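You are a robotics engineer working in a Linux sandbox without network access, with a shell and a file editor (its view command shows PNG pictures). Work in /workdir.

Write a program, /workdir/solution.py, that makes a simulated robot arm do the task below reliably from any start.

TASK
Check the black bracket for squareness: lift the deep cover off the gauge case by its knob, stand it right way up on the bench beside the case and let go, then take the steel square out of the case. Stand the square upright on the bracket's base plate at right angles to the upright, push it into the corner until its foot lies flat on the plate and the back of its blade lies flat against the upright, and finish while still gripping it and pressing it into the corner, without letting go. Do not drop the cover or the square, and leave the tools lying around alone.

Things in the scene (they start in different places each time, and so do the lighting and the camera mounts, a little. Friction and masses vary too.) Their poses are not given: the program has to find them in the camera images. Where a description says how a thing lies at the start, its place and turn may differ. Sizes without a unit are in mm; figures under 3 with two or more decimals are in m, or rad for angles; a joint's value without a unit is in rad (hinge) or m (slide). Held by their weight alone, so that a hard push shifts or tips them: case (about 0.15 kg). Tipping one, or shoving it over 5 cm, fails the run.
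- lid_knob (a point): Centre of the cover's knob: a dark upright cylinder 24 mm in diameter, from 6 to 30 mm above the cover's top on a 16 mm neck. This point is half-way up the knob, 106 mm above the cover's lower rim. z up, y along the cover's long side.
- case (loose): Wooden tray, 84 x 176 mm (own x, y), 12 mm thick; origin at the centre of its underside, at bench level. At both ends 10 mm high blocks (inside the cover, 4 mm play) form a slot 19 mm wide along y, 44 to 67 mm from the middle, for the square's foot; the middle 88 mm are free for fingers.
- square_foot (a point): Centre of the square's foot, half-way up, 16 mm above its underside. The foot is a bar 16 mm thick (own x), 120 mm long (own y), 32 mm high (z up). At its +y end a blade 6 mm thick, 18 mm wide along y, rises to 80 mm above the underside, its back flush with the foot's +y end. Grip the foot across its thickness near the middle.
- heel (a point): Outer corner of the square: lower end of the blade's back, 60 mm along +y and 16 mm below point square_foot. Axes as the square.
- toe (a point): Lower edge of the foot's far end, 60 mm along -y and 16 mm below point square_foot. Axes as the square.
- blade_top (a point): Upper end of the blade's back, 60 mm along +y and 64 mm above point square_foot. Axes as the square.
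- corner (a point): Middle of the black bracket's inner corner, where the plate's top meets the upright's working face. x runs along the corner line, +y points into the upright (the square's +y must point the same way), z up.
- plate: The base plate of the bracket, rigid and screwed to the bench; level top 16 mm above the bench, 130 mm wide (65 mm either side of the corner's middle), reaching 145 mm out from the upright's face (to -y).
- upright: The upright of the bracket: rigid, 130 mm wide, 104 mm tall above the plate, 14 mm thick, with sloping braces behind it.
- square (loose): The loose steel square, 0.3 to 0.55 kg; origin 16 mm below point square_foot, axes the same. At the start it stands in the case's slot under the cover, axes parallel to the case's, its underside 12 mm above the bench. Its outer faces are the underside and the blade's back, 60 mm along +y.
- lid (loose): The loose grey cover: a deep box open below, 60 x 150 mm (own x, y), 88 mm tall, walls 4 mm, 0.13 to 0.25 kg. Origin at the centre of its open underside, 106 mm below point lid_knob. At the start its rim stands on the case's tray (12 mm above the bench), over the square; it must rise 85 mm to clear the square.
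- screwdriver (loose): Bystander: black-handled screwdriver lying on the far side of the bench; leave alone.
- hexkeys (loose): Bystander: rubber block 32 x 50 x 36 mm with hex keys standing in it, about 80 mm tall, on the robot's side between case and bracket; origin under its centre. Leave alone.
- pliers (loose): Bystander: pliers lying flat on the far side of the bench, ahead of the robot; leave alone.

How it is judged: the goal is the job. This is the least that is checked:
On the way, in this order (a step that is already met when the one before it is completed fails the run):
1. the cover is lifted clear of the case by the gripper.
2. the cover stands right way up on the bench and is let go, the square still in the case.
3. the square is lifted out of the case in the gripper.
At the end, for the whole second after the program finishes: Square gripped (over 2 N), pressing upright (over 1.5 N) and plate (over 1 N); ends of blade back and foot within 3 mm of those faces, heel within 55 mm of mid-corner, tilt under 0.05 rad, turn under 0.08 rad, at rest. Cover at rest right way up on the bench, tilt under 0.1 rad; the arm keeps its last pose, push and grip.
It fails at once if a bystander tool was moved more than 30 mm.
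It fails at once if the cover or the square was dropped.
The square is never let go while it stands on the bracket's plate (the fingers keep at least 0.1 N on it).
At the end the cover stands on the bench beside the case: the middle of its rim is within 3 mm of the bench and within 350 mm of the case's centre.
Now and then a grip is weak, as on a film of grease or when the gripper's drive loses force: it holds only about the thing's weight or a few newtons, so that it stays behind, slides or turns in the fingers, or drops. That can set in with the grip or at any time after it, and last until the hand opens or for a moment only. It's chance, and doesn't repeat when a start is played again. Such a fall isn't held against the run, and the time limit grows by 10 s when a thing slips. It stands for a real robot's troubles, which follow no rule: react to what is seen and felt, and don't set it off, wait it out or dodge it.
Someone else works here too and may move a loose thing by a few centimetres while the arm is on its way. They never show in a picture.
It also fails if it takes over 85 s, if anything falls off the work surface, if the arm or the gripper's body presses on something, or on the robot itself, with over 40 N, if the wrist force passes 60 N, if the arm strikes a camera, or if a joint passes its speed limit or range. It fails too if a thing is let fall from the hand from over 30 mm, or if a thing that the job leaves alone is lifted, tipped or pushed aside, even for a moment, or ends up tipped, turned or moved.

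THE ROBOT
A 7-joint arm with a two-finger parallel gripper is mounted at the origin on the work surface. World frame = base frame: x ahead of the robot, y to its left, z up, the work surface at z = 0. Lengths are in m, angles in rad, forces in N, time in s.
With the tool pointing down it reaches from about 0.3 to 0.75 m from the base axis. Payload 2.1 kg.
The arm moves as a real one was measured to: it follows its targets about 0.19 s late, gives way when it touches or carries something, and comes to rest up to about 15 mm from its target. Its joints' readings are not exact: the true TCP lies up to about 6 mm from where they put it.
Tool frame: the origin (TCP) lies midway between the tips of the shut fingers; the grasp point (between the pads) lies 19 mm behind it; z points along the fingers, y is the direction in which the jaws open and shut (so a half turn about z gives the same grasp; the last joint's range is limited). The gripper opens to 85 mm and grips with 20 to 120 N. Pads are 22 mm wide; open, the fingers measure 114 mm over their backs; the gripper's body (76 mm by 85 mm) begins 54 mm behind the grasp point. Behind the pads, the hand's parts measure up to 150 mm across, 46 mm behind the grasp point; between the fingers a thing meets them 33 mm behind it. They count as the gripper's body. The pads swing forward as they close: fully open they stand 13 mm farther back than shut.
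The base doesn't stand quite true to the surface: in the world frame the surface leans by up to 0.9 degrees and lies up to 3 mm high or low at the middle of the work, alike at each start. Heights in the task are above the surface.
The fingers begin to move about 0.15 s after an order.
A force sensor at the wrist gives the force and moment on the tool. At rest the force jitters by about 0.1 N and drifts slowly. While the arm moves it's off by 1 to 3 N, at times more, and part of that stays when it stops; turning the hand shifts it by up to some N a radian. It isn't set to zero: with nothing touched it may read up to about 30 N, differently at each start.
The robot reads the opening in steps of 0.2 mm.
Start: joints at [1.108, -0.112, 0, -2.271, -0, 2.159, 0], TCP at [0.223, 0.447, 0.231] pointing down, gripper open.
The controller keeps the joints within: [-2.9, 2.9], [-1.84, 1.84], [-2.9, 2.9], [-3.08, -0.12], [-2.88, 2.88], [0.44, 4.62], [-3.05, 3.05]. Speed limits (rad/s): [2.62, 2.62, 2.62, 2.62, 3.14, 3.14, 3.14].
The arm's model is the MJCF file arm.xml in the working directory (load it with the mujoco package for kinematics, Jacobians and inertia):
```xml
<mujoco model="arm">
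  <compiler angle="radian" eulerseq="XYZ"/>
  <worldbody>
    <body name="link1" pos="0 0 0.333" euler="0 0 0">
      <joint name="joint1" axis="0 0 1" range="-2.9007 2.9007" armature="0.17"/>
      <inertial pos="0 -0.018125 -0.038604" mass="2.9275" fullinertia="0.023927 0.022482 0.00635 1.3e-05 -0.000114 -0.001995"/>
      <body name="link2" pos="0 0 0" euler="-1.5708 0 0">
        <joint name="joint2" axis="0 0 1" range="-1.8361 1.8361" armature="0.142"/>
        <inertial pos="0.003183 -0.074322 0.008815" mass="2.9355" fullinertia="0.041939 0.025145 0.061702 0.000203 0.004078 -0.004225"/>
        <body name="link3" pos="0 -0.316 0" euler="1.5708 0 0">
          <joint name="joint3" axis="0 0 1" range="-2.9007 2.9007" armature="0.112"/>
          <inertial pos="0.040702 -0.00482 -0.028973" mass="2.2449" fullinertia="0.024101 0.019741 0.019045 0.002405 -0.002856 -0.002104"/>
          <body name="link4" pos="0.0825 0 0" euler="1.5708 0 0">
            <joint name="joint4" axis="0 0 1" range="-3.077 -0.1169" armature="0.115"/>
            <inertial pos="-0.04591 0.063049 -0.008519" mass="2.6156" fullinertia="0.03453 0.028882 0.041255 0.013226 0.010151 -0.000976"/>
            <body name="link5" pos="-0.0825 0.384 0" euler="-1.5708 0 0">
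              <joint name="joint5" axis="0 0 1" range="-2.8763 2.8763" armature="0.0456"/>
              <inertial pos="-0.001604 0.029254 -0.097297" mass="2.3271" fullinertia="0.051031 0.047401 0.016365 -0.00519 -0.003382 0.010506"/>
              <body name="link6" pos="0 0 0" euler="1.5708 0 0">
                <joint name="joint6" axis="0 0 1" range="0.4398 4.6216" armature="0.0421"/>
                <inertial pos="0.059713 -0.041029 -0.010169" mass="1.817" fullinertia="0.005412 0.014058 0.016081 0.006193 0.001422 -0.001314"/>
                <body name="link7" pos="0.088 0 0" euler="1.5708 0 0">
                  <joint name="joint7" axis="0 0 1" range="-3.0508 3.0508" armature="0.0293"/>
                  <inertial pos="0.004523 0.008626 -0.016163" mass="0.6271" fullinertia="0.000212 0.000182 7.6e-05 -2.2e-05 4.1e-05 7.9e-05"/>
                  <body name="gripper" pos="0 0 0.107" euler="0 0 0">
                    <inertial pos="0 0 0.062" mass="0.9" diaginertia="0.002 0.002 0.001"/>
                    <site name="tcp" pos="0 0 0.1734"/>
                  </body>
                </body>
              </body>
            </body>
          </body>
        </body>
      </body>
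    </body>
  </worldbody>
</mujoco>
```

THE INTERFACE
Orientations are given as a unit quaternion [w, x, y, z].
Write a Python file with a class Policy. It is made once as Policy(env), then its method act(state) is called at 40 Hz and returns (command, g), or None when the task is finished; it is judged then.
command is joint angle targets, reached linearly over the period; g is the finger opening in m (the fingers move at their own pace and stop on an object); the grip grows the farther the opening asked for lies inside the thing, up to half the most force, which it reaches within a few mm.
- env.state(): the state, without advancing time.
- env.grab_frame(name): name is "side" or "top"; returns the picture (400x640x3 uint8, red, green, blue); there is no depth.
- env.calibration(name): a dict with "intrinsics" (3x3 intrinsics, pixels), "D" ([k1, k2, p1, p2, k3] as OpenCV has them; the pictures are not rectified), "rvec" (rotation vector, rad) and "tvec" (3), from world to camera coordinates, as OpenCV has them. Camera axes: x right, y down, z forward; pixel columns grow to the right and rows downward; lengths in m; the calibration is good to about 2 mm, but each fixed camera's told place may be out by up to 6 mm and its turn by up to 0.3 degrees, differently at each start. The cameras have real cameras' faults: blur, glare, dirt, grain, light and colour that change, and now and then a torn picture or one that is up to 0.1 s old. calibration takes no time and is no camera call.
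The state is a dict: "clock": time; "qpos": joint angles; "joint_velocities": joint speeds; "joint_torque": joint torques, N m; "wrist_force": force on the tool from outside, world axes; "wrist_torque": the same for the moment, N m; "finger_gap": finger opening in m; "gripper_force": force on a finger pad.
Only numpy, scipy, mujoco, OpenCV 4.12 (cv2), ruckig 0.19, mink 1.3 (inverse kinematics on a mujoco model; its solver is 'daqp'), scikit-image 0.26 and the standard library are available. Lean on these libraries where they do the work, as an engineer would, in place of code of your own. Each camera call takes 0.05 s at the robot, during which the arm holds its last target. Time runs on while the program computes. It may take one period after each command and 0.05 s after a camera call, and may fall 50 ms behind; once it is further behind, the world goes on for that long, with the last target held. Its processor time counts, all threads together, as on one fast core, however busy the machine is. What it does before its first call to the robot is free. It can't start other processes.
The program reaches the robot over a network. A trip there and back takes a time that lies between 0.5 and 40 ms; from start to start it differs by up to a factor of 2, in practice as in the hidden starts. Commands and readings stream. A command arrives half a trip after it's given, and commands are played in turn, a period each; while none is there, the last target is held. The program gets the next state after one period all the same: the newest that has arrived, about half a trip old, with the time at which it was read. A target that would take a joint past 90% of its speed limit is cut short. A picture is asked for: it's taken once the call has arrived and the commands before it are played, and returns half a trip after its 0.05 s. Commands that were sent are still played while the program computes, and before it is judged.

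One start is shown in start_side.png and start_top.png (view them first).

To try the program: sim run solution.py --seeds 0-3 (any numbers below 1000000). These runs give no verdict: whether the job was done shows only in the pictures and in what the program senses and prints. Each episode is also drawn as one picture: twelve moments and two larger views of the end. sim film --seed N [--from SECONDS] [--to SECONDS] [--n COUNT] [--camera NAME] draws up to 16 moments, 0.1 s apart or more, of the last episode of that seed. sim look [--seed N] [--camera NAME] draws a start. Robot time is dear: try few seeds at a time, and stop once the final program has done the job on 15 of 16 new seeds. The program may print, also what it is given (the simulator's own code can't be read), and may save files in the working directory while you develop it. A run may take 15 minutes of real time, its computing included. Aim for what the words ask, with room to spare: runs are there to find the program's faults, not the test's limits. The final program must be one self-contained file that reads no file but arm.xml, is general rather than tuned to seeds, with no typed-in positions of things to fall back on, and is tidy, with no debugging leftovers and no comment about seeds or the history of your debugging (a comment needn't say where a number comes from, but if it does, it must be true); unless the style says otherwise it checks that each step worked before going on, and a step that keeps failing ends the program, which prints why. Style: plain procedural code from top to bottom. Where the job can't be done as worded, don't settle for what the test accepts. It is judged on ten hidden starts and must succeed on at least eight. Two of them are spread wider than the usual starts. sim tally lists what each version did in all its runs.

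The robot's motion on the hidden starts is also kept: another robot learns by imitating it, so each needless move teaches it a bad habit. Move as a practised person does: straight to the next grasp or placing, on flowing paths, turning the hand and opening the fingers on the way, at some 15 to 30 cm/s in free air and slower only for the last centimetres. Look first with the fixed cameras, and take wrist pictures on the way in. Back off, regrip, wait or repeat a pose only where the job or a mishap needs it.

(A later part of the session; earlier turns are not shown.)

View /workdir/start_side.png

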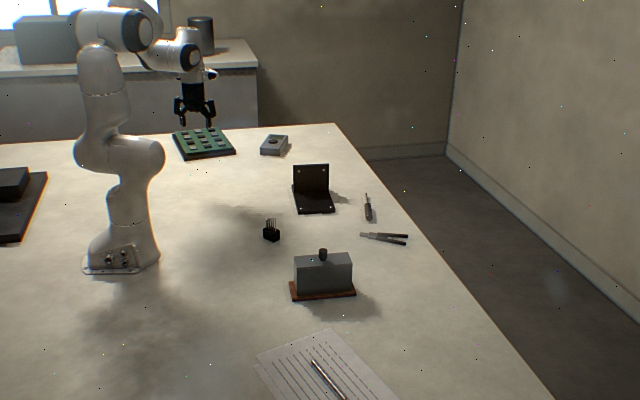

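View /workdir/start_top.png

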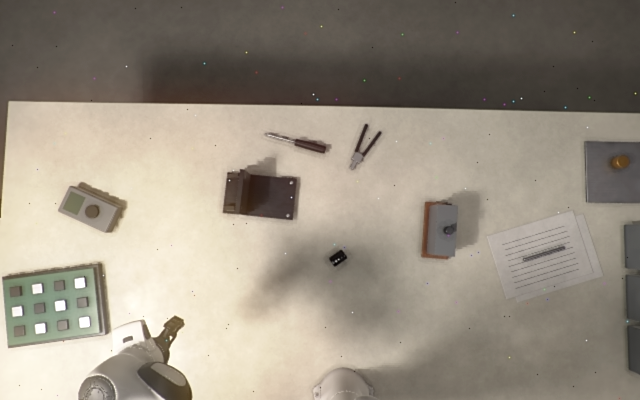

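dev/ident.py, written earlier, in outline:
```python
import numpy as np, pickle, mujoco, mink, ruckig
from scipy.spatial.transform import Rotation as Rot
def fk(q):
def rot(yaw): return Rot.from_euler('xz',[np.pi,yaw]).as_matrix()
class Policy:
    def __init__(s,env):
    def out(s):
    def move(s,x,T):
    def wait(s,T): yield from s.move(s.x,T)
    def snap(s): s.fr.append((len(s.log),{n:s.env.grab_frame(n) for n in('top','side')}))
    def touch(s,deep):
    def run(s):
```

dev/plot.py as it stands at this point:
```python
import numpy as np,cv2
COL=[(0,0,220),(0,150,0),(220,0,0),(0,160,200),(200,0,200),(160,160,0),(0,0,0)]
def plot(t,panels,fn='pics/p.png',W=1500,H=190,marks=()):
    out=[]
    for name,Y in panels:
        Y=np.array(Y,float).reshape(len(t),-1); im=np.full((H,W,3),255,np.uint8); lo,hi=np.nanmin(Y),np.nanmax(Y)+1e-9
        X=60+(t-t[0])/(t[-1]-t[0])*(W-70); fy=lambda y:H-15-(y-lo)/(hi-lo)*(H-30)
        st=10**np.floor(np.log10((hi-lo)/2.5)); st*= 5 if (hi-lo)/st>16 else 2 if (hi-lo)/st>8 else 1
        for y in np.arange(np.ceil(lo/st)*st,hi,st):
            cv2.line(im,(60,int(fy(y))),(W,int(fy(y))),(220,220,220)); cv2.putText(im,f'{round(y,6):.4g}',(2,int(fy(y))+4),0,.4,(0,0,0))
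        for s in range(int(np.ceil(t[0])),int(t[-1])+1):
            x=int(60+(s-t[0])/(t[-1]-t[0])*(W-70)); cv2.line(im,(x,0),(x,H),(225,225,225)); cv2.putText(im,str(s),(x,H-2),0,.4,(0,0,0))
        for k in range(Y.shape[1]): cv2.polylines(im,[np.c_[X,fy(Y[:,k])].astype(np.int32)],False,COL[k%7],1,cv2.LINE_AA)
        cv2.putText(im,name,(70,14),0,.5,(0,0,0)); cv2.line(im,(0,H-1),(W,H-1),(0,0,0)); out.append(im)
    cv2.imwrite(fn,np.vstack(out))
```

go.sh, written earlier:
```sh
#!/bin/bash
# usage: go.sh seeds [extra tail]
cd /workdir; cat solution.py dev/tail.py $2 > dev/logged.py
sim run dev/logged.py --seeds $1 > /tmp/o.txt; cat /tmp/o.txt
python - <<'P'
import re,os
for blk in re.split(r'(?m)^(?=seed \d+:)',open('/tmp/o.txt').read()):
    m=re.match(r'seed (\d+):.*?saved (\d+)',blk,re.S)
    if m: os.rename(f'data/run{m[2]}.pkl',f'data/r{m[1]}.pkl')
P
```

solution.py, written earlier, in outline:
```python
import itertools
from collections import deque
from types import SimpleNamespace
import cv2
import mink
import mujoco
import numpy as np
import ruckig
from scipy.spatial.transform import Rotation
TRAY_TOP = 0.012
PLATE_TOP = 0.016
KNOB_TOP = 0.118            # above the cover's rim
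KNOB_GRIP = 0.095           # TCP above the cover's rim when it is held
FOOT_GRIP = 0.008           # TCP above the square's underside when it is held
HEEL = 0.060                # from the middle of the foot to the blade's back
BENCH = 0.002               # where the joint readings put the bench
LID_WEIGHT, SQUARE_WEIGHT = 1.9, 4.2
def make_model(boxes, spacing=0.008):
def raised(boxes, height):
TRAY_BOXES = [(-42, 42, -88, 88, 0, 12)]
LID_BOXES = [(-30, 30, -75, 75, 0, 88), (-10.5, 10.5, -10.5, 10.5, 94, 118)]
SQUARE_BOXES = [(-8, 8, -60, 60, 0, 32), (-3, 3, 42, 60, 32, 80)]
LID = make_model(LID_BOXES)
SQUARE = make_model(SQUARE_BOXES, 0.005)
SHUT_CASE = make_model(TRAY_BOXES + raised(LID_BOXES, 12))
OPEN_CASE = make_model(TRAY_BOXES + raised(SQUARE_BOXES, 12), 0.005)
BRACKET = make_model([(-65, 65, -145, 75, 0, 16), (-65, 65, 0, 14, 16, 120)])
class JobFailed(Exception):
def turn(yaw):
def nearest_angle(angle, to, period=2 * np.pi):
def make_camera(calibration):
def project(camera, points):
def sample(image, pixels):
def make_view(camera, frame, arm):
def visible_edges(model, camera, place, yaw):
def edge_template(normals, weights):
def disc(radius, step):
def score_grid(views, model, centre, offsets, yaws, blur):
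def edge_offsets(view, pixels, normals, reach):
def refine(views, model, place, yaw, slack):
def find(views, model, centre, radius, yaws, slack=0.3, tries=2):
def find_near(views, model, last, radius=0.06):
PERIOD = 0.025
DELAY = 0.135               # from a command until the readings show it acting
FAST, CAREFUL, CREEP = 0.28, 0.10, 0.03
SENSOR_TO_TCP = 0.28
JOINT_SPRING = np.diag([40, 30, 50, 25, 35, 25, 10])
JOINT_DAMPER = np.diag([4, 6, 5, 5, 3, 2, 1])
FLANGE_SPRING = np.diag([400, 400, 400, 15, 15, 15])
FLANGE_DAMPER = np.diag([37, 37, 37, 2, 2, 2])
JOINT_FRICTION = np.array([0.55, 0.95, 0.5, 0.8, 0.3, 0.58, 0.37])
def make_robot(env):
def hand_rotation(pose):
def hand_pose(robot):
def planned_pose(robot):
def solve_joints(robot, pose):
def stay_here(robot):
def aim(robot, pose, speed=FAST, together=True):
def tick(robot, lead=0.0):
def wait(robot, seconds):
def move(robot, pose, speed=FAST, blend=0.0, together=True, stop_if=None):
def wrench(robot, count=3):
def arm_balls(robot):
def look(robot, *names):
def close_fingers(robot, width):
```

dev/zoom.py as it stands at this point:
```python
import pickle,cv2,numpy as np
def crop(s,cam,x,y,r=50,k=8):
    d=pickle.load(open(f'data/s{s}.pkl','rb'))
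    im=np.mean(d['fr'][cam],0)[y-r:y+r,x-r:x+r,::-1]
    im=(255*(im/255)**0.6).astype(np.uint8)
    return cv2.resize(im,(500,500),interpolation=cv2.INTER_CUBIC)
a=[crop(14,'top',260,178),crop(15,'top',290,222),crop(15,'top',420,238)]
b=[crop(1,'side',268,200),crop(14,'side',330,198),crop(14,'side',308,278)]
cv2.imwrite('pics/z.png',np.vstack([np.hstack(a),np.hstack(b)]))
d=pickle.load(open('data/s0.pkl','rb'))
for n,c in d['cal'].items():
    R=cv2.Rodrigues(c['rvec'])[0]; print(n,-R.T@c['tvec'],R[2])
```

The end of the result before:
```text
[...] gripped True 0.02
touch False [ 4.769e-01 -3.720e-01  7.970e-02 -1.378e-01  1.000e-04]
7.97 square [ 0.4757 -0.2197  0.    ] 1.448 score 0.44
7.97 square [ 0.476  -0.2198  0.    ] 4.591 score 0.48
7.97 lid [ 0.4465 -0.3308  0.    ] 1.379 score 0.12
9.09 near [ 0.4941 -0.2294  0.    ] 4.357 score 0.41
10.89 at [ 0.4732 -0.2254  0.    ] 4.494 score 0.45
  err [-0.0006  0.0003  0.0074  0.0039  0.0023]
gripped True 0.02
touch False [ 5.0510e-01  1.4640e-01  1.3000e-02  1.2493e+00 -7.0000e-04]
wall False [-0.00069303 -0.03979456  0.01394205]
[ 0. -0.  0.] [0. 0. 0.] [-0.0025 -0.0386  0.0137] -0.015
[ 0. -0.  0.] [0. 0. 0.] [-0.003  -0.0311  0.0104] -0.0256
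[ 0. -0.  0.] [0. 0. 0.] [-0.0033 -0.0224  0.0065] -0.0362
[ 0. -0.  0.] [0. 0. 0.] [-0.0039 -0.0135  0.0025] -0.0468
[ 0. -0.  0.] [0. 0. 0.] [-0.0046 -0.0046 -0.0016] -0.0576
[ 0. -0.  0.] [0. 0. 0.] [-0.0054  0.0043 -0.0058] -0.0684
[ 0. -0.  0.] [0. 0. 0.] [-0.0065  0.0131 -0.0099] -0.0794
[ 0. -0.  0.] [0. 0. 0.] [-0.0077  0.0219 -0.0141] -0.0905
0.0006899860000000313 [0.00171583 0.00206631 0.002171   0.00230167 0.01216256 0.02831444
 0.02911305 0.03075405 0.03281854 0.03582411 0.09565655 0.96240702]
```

```bash
cd /workdir; dev/go.sh 14-15
```

```text
seed 14: stopped at 11.14 s: the force at the wrist passed 60 N (11.14 s, 0.53 s of it while the program computed)
  peaks (forces smoothed over 0.04 s; joint_speed as a share of its limit): {'wrist_N': 60.11, 'joint_speed': 0.29}
  printed:
    0.21 case [ 0.4686 -0.2311  0.    ] 1.752 score 0.73
    0.21 bracket [0.64   0.2983 0.    ] 0.247 score 0.74
    3.42 near [ 0.468  -0.2317  0.    ] 1.695 score 0.66
    4.42 at [ 0.4685 -0.2329  0.    ] 1.739 score 0.72
      err [ 0.0009  0.0014 -0.0005  0.0016  0.001 ]
    gripped True 0.022143
    touch False [ 4.686e-01 -3.819e-01  7.580e-02  1.237e-01  2.000e-04]
    8.76 square [ 0.4674 -0.2301  0.    ] 1.737 score 0.42
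    8.76 square [ 0.4672 -0.2301  0.    ] 4.878 score 0.45
    8.76 lid [ 0.4492 -0.3522  0.    ] 1.554 score 0.11
    10.11 near [ 0.4652 -0.2192  0.    ] 4.850 score 0.43
seed 15: ran (18.92 s, 0.53 s of it while the program computed)
  peaks (forces smoothed over 0.04 s; joint_speed as a share of its limit): {'wrist_N': 11.21, 'joint_speed': 0.29}
  printed:
    0.23 case [ 0.4772 -0.2214  0.    ] 1.450 score 0.76
    0.23 bracket [0.5303 0.2228 0.    ] -0.319 score 0.79
    3.42 near [ 0.477  -0.2226  0.    ] 1.431 score 0.74
    4.42 at [ 0.4771 -0.2224  0.    ] 1.426 score 0.77
      err [ 0.0002 -0.0003 -0.0017  0.0017  0.0009]
    gripped True 0.022143
    touch True [ 4.773e-01 -3.736e-01  9.610e-02 -1.386e-01  1.000e-04]
    8.13 square [ 0.4754 -0.2204  0.    ] 1.453 score 0.56
    8.13 square [ 0.4755 -0.2204  0.    ] 4.594 score 0.62
    8.13 lid [ 0.4791 -0.3694  0.    ] 1.460 score 0.56
    9.34 near [ 0.4756 -0.2225  0.    ] 4.560 score 0.48
    10.93 at [ 0.4759 -0.2217  0.    ] 4.539 score 0.42
      err [-0.0014  0.0005 -0.0012 -0.002  -0.0004]
    gripped True 0.014823
    touch True [ 5.0470e-01  1.4660e-01  2.4000e-02  1.2562e+00 -1.0000e-04]
    wall True [-0.00047812 -0.06665996  0.02416116]
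    [ 0.5  3.  -5.5] [-0.25 -0.04 -0.02] [-0.0005 -0.0667  0.0241] 0.0048
    [-0.2  4.5 -5.9] [-0.26 -0.04 -0.  ] [-0.0006 -0.0666  0.0241] 0.0047
    [-1.   7.1 -7.5] [-0.21 -0.03  0.04] [-0.0007 -0.0665  0.0241] 0.0047
    [-0.6  9.  -9.1] [-0.22 -0.05  0.03] [-0.0007 -0.0664  0.0241] 0.0046
    [-0.1  9.8 -9.8] [-0.23 -0.04  0.03] [-0.0007 -0.0664  0.0241] 0.0045
    [-0.1  9.9 -9.9] [-0.2  -0.07  0.02] [-0.0007 -0.0664  0.0241] 0.0045
    [ 0.   9.9 -9.9] [-0.2  -0.07  0.02] [-0.0007 -0.0664  0.0241] 0.0045
    [  0.   10.  -10.1] [-0.22 -0.08  0.02] [-0.0006 -0.0664  0.0241] 0.0045
    saved 7001556
seed 14 drawn, picture: /workdir/pics/film_24_14.png
seed 15 drawn, picture: /workdir/pics/film_24_15.png
2 run
```

View /workdir/pics/film_24_14.png

View /workdir/pics/film_24_15.png

```bash
cd /workdir; sim film --seed 14 --from 4.4 --to 7.4 --n 16 --camera side
cat > dev/pl.py <<'E'
import sys,pickle; sys.path.insert(0,'dev')
from ident import *; from plot import plot
d=pickle.load(open(f'data/r{sys.argv[1]}.pkl','rb')); L=d['log']
if len(sys.argv)>2: L=[l for l in L if float(sys.argv[2])<l['clock']<float(sys.argv[3])]
A=lambda k:np.array([l[k] for l in L])
t=A('clock'); P=[fk(x) for x in A('qpos')]; p=np.array([a for a,b in P]); x=A('x')
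xd=np.array([np.interp(t-.135,t,x[:,i]) for i in range(5)]).T
er=np.array([Rot.from_matrix(R@Rot.from_euler('xyz',[np.pi,y[4],y[3]]).as_matrix().T).as_rotvec() for (a,R),y in zip(P,xd)])
F=A('wrist_force')-L[0]['wrist_force']; T=A('wrist_torque')-L[0]['wrist_torque']; v=np.gradient(p,t,axis=0)
plot(t,[('err mm',1e3*(p-xd[:,:3])),('rot err',er),('vel',np.c_[v,np.linalg.norm(v,axis=1)]),('F',F.clip(-25,25)),('T',T),('z gap g',np.c_[p[:,2],A('finger_gap'),A('g')]),('grip',A('gripper_force'))])
E
python dev/pl.py 15
```

View /workdir/pics/p.png

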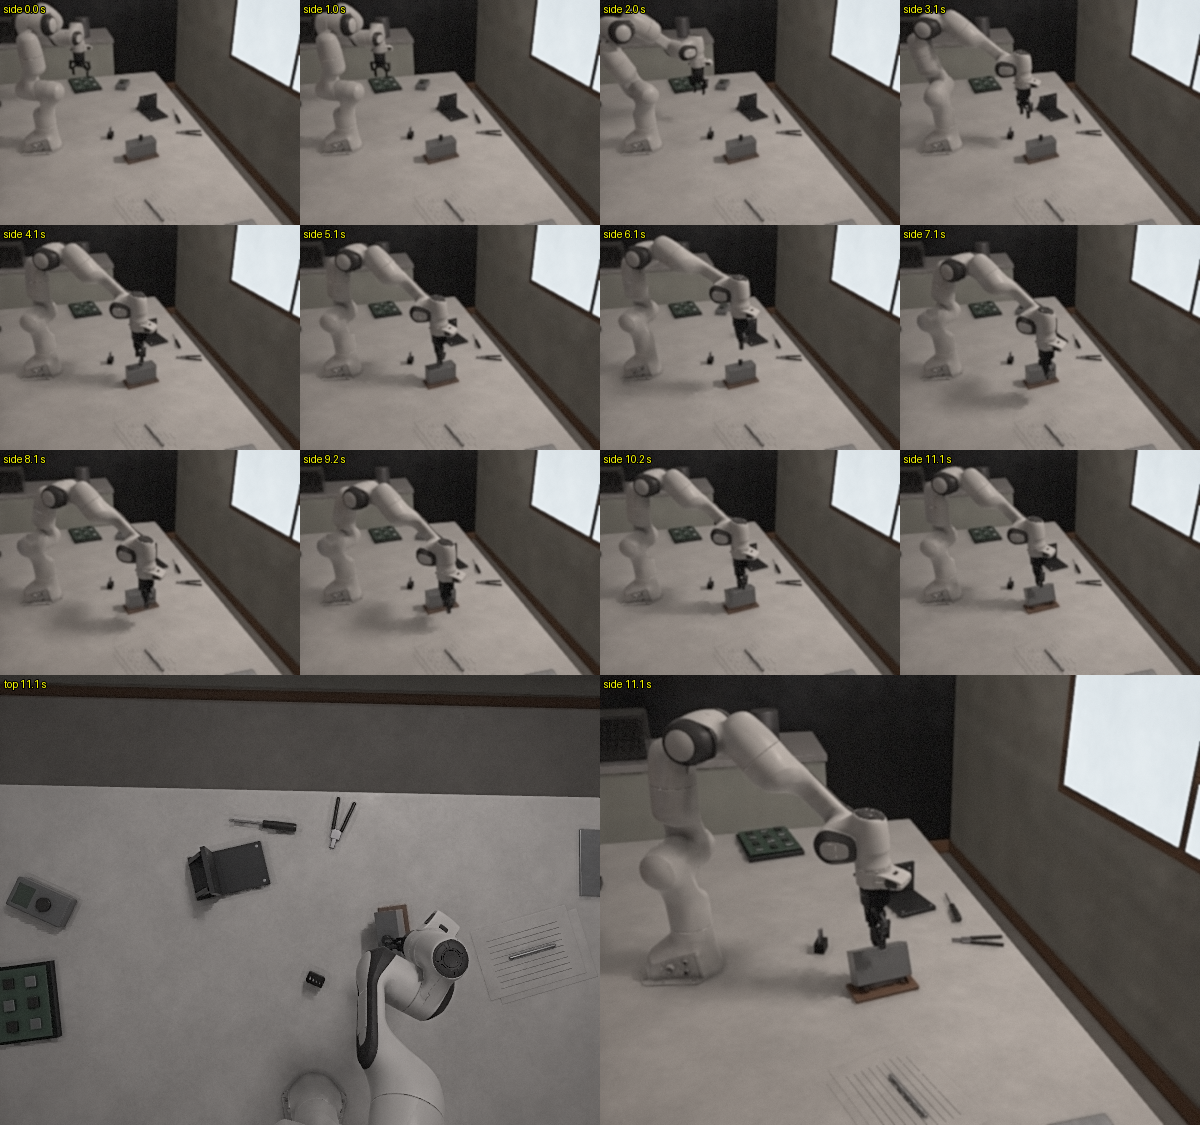

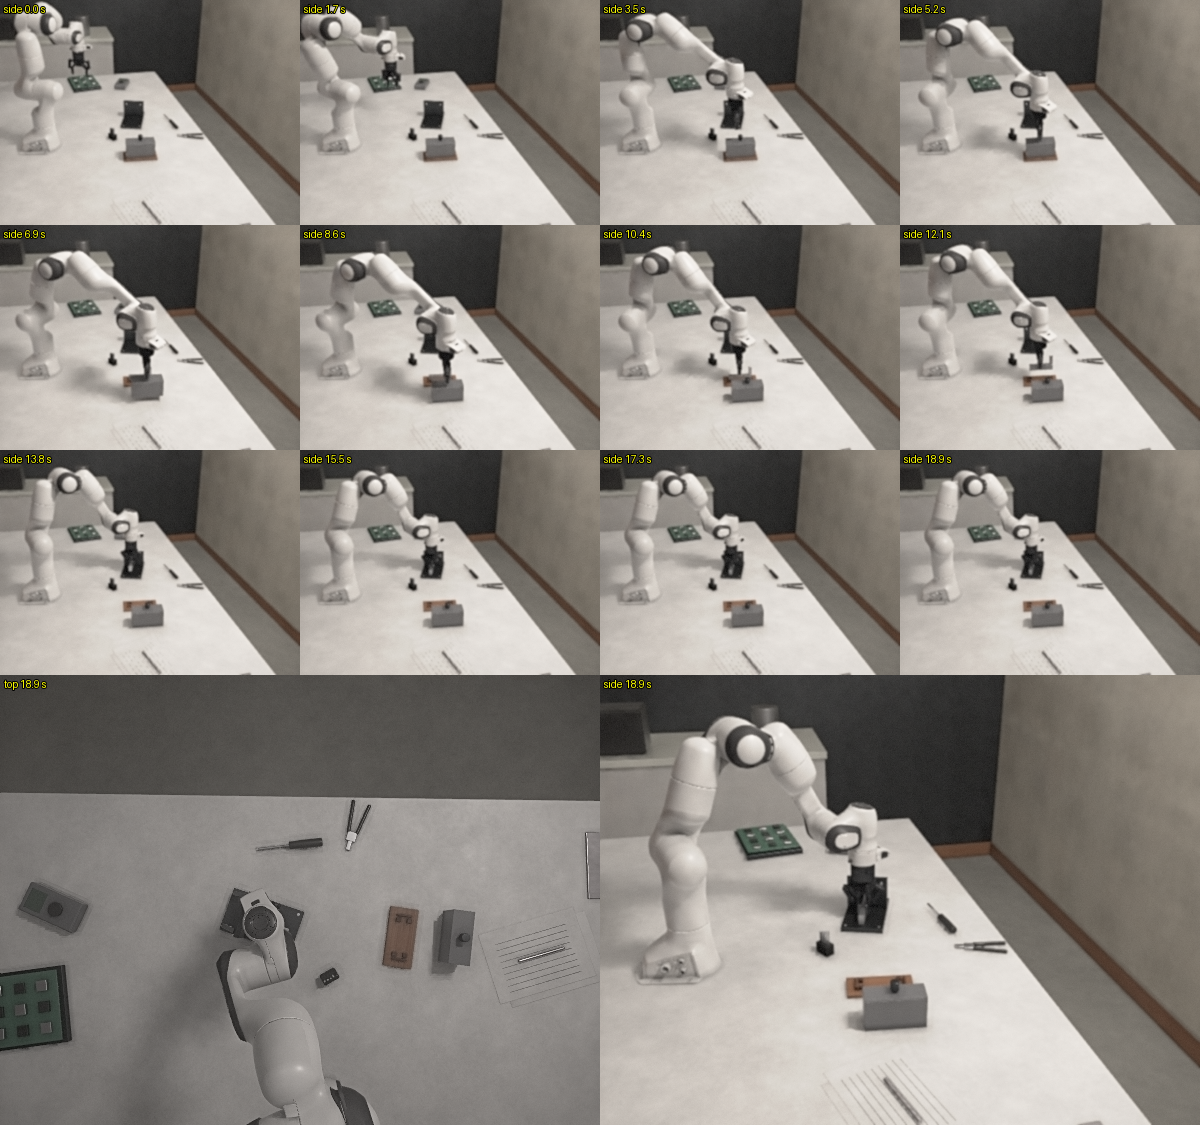

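```text
picture: /workdir/pics/part_0_14.png
```

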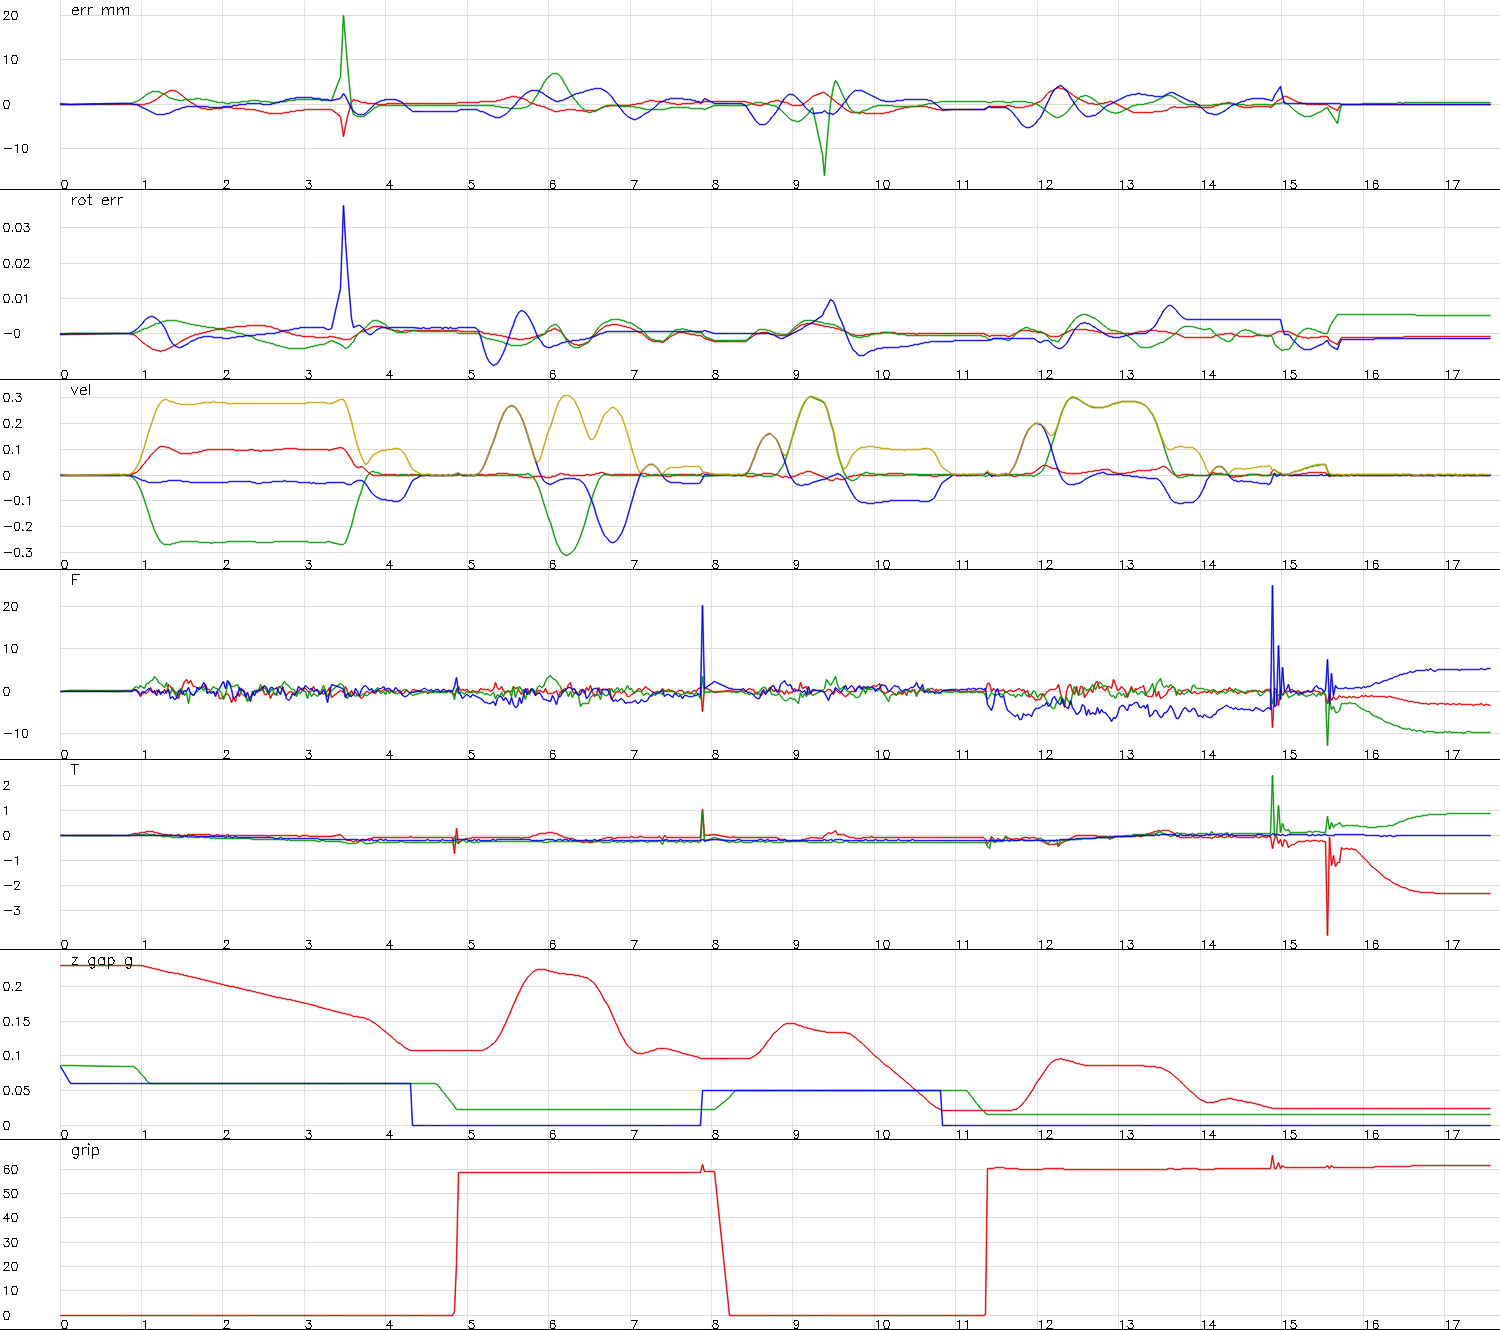

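View /workdir/pics/part_0_14.png

```bash
cd /workdir; cat > dev/fr.py <<'E'
import sys,pickle; sys.path.insert(0,'.')
import numpy as np,cv2,solution as S
d=pickle.load(open(f'data/r{sys.argv[1]}.pkl','rb')); c0=np.array([float(sys.argv[2]),float(sys.argv[3]),.04]); ims=[]
for n,st,f in d['fr']:
    cam=S.make_camera(d['cal'][n]); c=S.project(cam,c0).astype(int)
    im=cv2.remap(f,*cam.maps,cv2.INTER_LINEAR)[c[1]-45:c[1]+45,c[0]-45:c[0]+45,::-1]
    im=cv2.resize(im,(400,400),interpolation=cv2.INTER_CUBIC); cv2.putText(im,f"{n} {st['clock']:.1f}",(5,15),0,.5,(0,0,255)); ims.append(im)
while len(ims)%4: ims.append(ims[0]*0)
cv2.imwrite('pics/z.png',np.vstack([np.hstack(ims[i:i+4]) for i in range(0,len(ims),4)]))
E
python dev/fr.py 15 .477 -.22
```

View /workdir/pics/z.png

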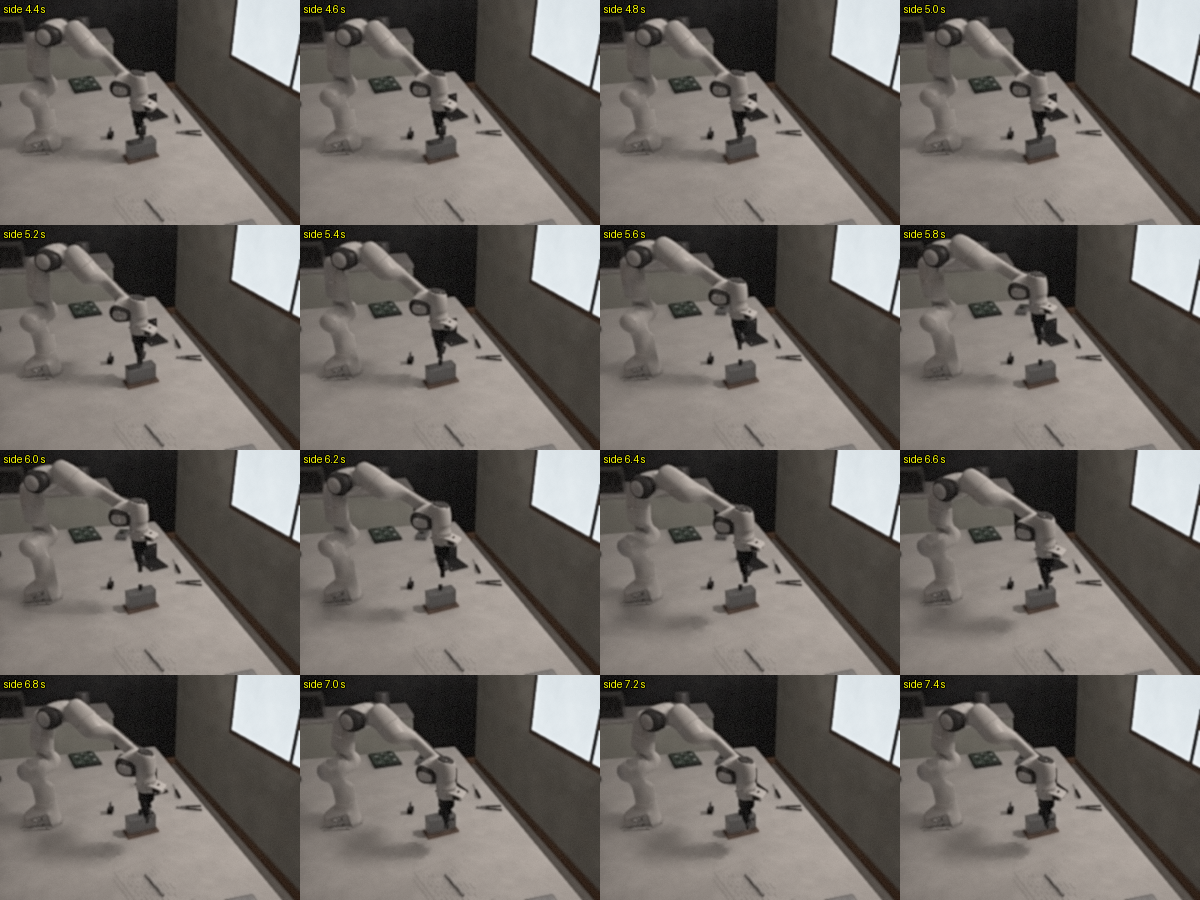

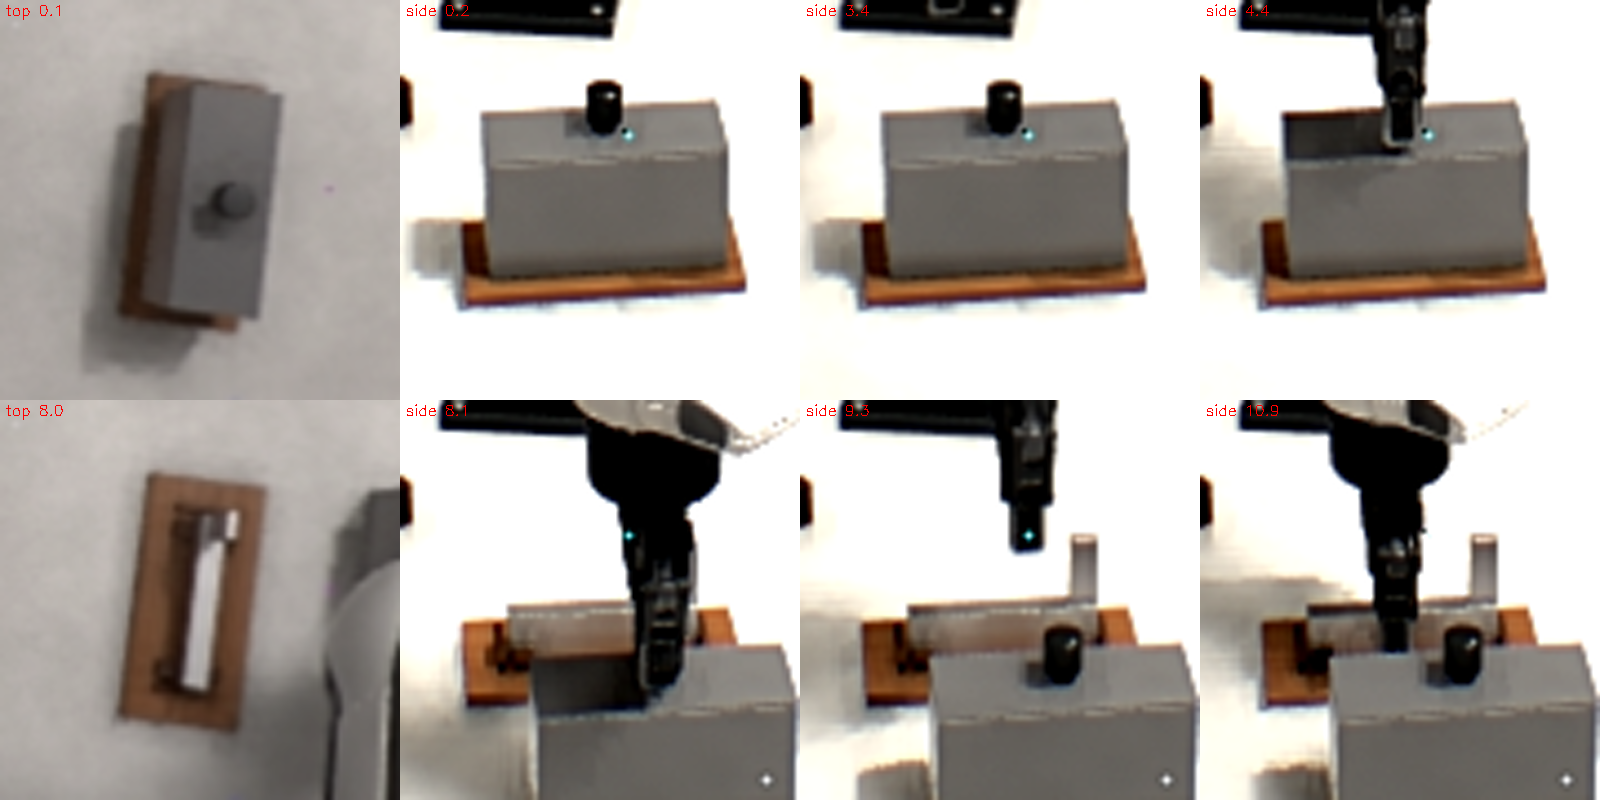

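```bash
cd /workdir; cat > dev/t3.py <<'E'
import sys,pickle,time; sys.path.insert(0,'.')
from solution import *
np.set_printoptions(precision=3,suppress=True,linewidth=200)
HEX=make_model([(-16,16,-25,25,0,36)],0.004); ims=[]
for s in range(20):
    d=pickle.load(open(f'data/s{s}.pkl','rb'))
    views=[make_view(make_camera(d['cal'][n]),d['fr'][n][0],[]) for n in('top','side')]
    middle=np.array([.45,0,0])
    case = find(views, SHUT_CASE, middle, 0.5, np.arange(0, np.pi, 0.16), 1.5, 4)
    br = find(views, BRACKET, middle, 0.55, np.arange(-np.pi, np.pi, 0.16), 1.5, 8)
    for view, (du, dv) in zip(views, case.shifts):
        shift = np.array([[1, 0, du], [0, 1, dv], [0, 0, 1]])
        view.camera.linear, view.camera.offset = shift @ view.camera.linear, shift @ view.camera.offset
    h=find(views,HEX,np.array([.38,0,0]),.2,np.arange(0,np.pi,.2),1.1,4)
    print(s,case.place[:2],round(case.yaw,3),case.shifts.ravel().round(1),round(case.score,2),'|',br.place[:2],round(br.yaw,3),br.shifts.ravel().round(1),round(br.score,2),'|',h.place[:2],round(h.score,2))
    v=views[0]; e=v.tensor[...,0]+v.tensor[...,1]; c=e/(e+10*v.floor)
    im=cv2.cvtColor((255-255*c).astype(np.uint8),cv2.COLOR_GRAY2BGR)
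    for m,f in((HEX,h),):
        for u in visible_edges(m,v.camera,f.place,f.yaw)[1]: cv2.circle(im,u.astype(int).tolist(),1,(0,0,255),-1)
    ims.append(im[120:380,220:540])
cv2.imwrite('pics/z.png',np.vstack([np.hstack(ims[i:i+5]) for i in range(0,20,5)]))
E
OPENBLAS_NUM_THREADS=1 python dev/t3.py
```

View /workdir/pics/z.png

```text
0 [ 0.566 -0.171] 1.667 [-0.5 -0.6 -0.4  1.3] 0.6 | [0.603 0.206] -0.343 [-0.1 -0.8 -0.9  0.8] 0.65 | [ 0.35  -0.021] 0.64
1 [ 0.578 -0.134] 1.497 [-1.7  1.   1.3  2.7] 0.72 | [0.421 0.316] 0.309 [-0.8  0.6  1.   1.9] 0.71 | [ 0.397 -0.019] 0.61
2 [ 0.63  -0.104] 1.207 [ 0.4 -0.2 -0.3 -0.4] 0.71 | [0.552 0.276] -0.281 [ 0.3 -0.4 -0.6 -0.2] 0.83 | [0.366 0.011] 0.69
3 [ 0.549 -0.119] 1.293 [-0.8  0.2  0.3  1.5] 0.75 | [0.585 0.28 ] 0.053 [-0.7 -0.   0.2  1.9] 0.76 | [0.355 0.021] 0.69
4 [ 0.532 -0.237] 1.301 [-0.3  0.2  0.2  0.7] 0.73 | [0.672 0.194] -0.296 [ 0.  -0.3 -0.4  0.2] 0.77 | [ 0.404 -0.021] 0.62
5 [ 0.442 -0.251] 1.199 [ 0.2  0.2  0.1 -0.2] 0.73 | [0.577 0.366] -0.155 [ 0.3 -0.2 -0.3 -0.4] 0.75 | [0.369 0.021] 0.73
6 [ 0.571 -0.141] 1.44 [ 0.1  0.6  0.5 -0.3] 0.71 | [0.506 0.349] -0.087 [ 0.2  0.9  0.9 -0.6] 0.71 | [ 0.352 -0.037] 0.72
7 [ 0.553 -0.202] 1.829 [ 0.3 -0.6 -0.6  0.1] 0.69 | [0.45  0.377] -0.188 [ 0.4 -0.8 -1.1 -0.2] 0.79 | [ 0.334 -0.009] 0.67
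8 [ 0.557 -0.12 ] 1.461 [-0.9 -0.2  0.1  2. ] 0.74 | [0.415 0.414] 0.199 [-0.4 -0.3 -0.1  1.6] 0.81 | [ 0.399 -0.01 ] 0.67
9 [ 0.621 -0.195] 1.906 [ 0.2 -1.8 -1.7  0.5] 0.66 | [0.488 0.366] 0.195 [ 0.2 -1.7 -2.   0.1] 0.7 | [0.392 0.01 ] 0.63
10 [ 0.474 -0.268] 1.852 [ 0.9 -0.2 -0.4 -1.2] 0.66 | [0.549 0.219] -0.25 [ 0.8 -0.5 -0.7 -1.5] 0.76 | [0.375 0.018] 0.56
11 [ 0.476 -0.21 ] 1.288 [ 0.3  0.6  0.5 -0.6] 0.74 | [0.46  0.361] -0.374 [ 0.4 -0.1 -0.3 -0.8] 0.65 | [ 0.436 -0.013] 0.63
12 [ 0.438 -0.263] 1.267 [-0.  -1.4 -1.2  0.7] 0.71 | [0.419 0.415] -0.224 [ 0.2 -1.7 -2.1  0.2] 0.75 | [0.401 0.041] 0.56
13 [ 0.5   -0.228] 1.167 [-0.1 -1.1 -1.   0.6] 0.71 | [0.555 0.198] -0.173 [ 0.1 -1.1 -1.2  0.6] 0.82 | [0.39  0.041] 0.69
14 [ 0.469 -0.231] 1.751 [-1.  -0.2  0.1  1.9] 0.73 | [0.64  0.298] 0.247 [-0.6 -0.2 -0.   2. ] 0.73 | [0.34  0.005] 0.68
15 [ 0.477 -0.221] 1.45 [-0.6 -0.2 -0.1  1.3] 0.76 | [0.53  0.223] -0.319 [-0.3  0.2  0.3  0.7] 0.79 | [ 0.362 -0.01 ] 0.58
16 [ 0.551 -0.306] 1.862 [-0.1  0.3  0.3  0.2] 0.73 | [0.662 0.213] -0.111 [ 0.1 -0.  -0.1 -0.2] 0.76 | [ 0.399 -0.017] 0.66
17 [ 0.502 -0.217] 1.654 [-0.8  0.5  0.6  1.4] 0.68 | [0.58  0.283] -0.092 [-0.5  0.2  0.4  1.2] 0.77 | [0.334 0.04 ] 0.67
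18 [ 0.505 -0.174] 1.624 [ 0.7 -0.1 -0.4 -1.1] 0.73 | [0.606 0.221] -0.291 [ 0.7 -0.3 -0.6 -1.2] 0.78 | [ 0.332 -0.02 ] 0.58
19 [ 0.59  -0.131] 1.603 [-0.3 -0.4 -0.4  1. ] 0.71 | [0.55  0.388] -0.301 [-0.1 -0.3 -0.4  0.5] 0.82 | [0.33  0.015] 0.74
```

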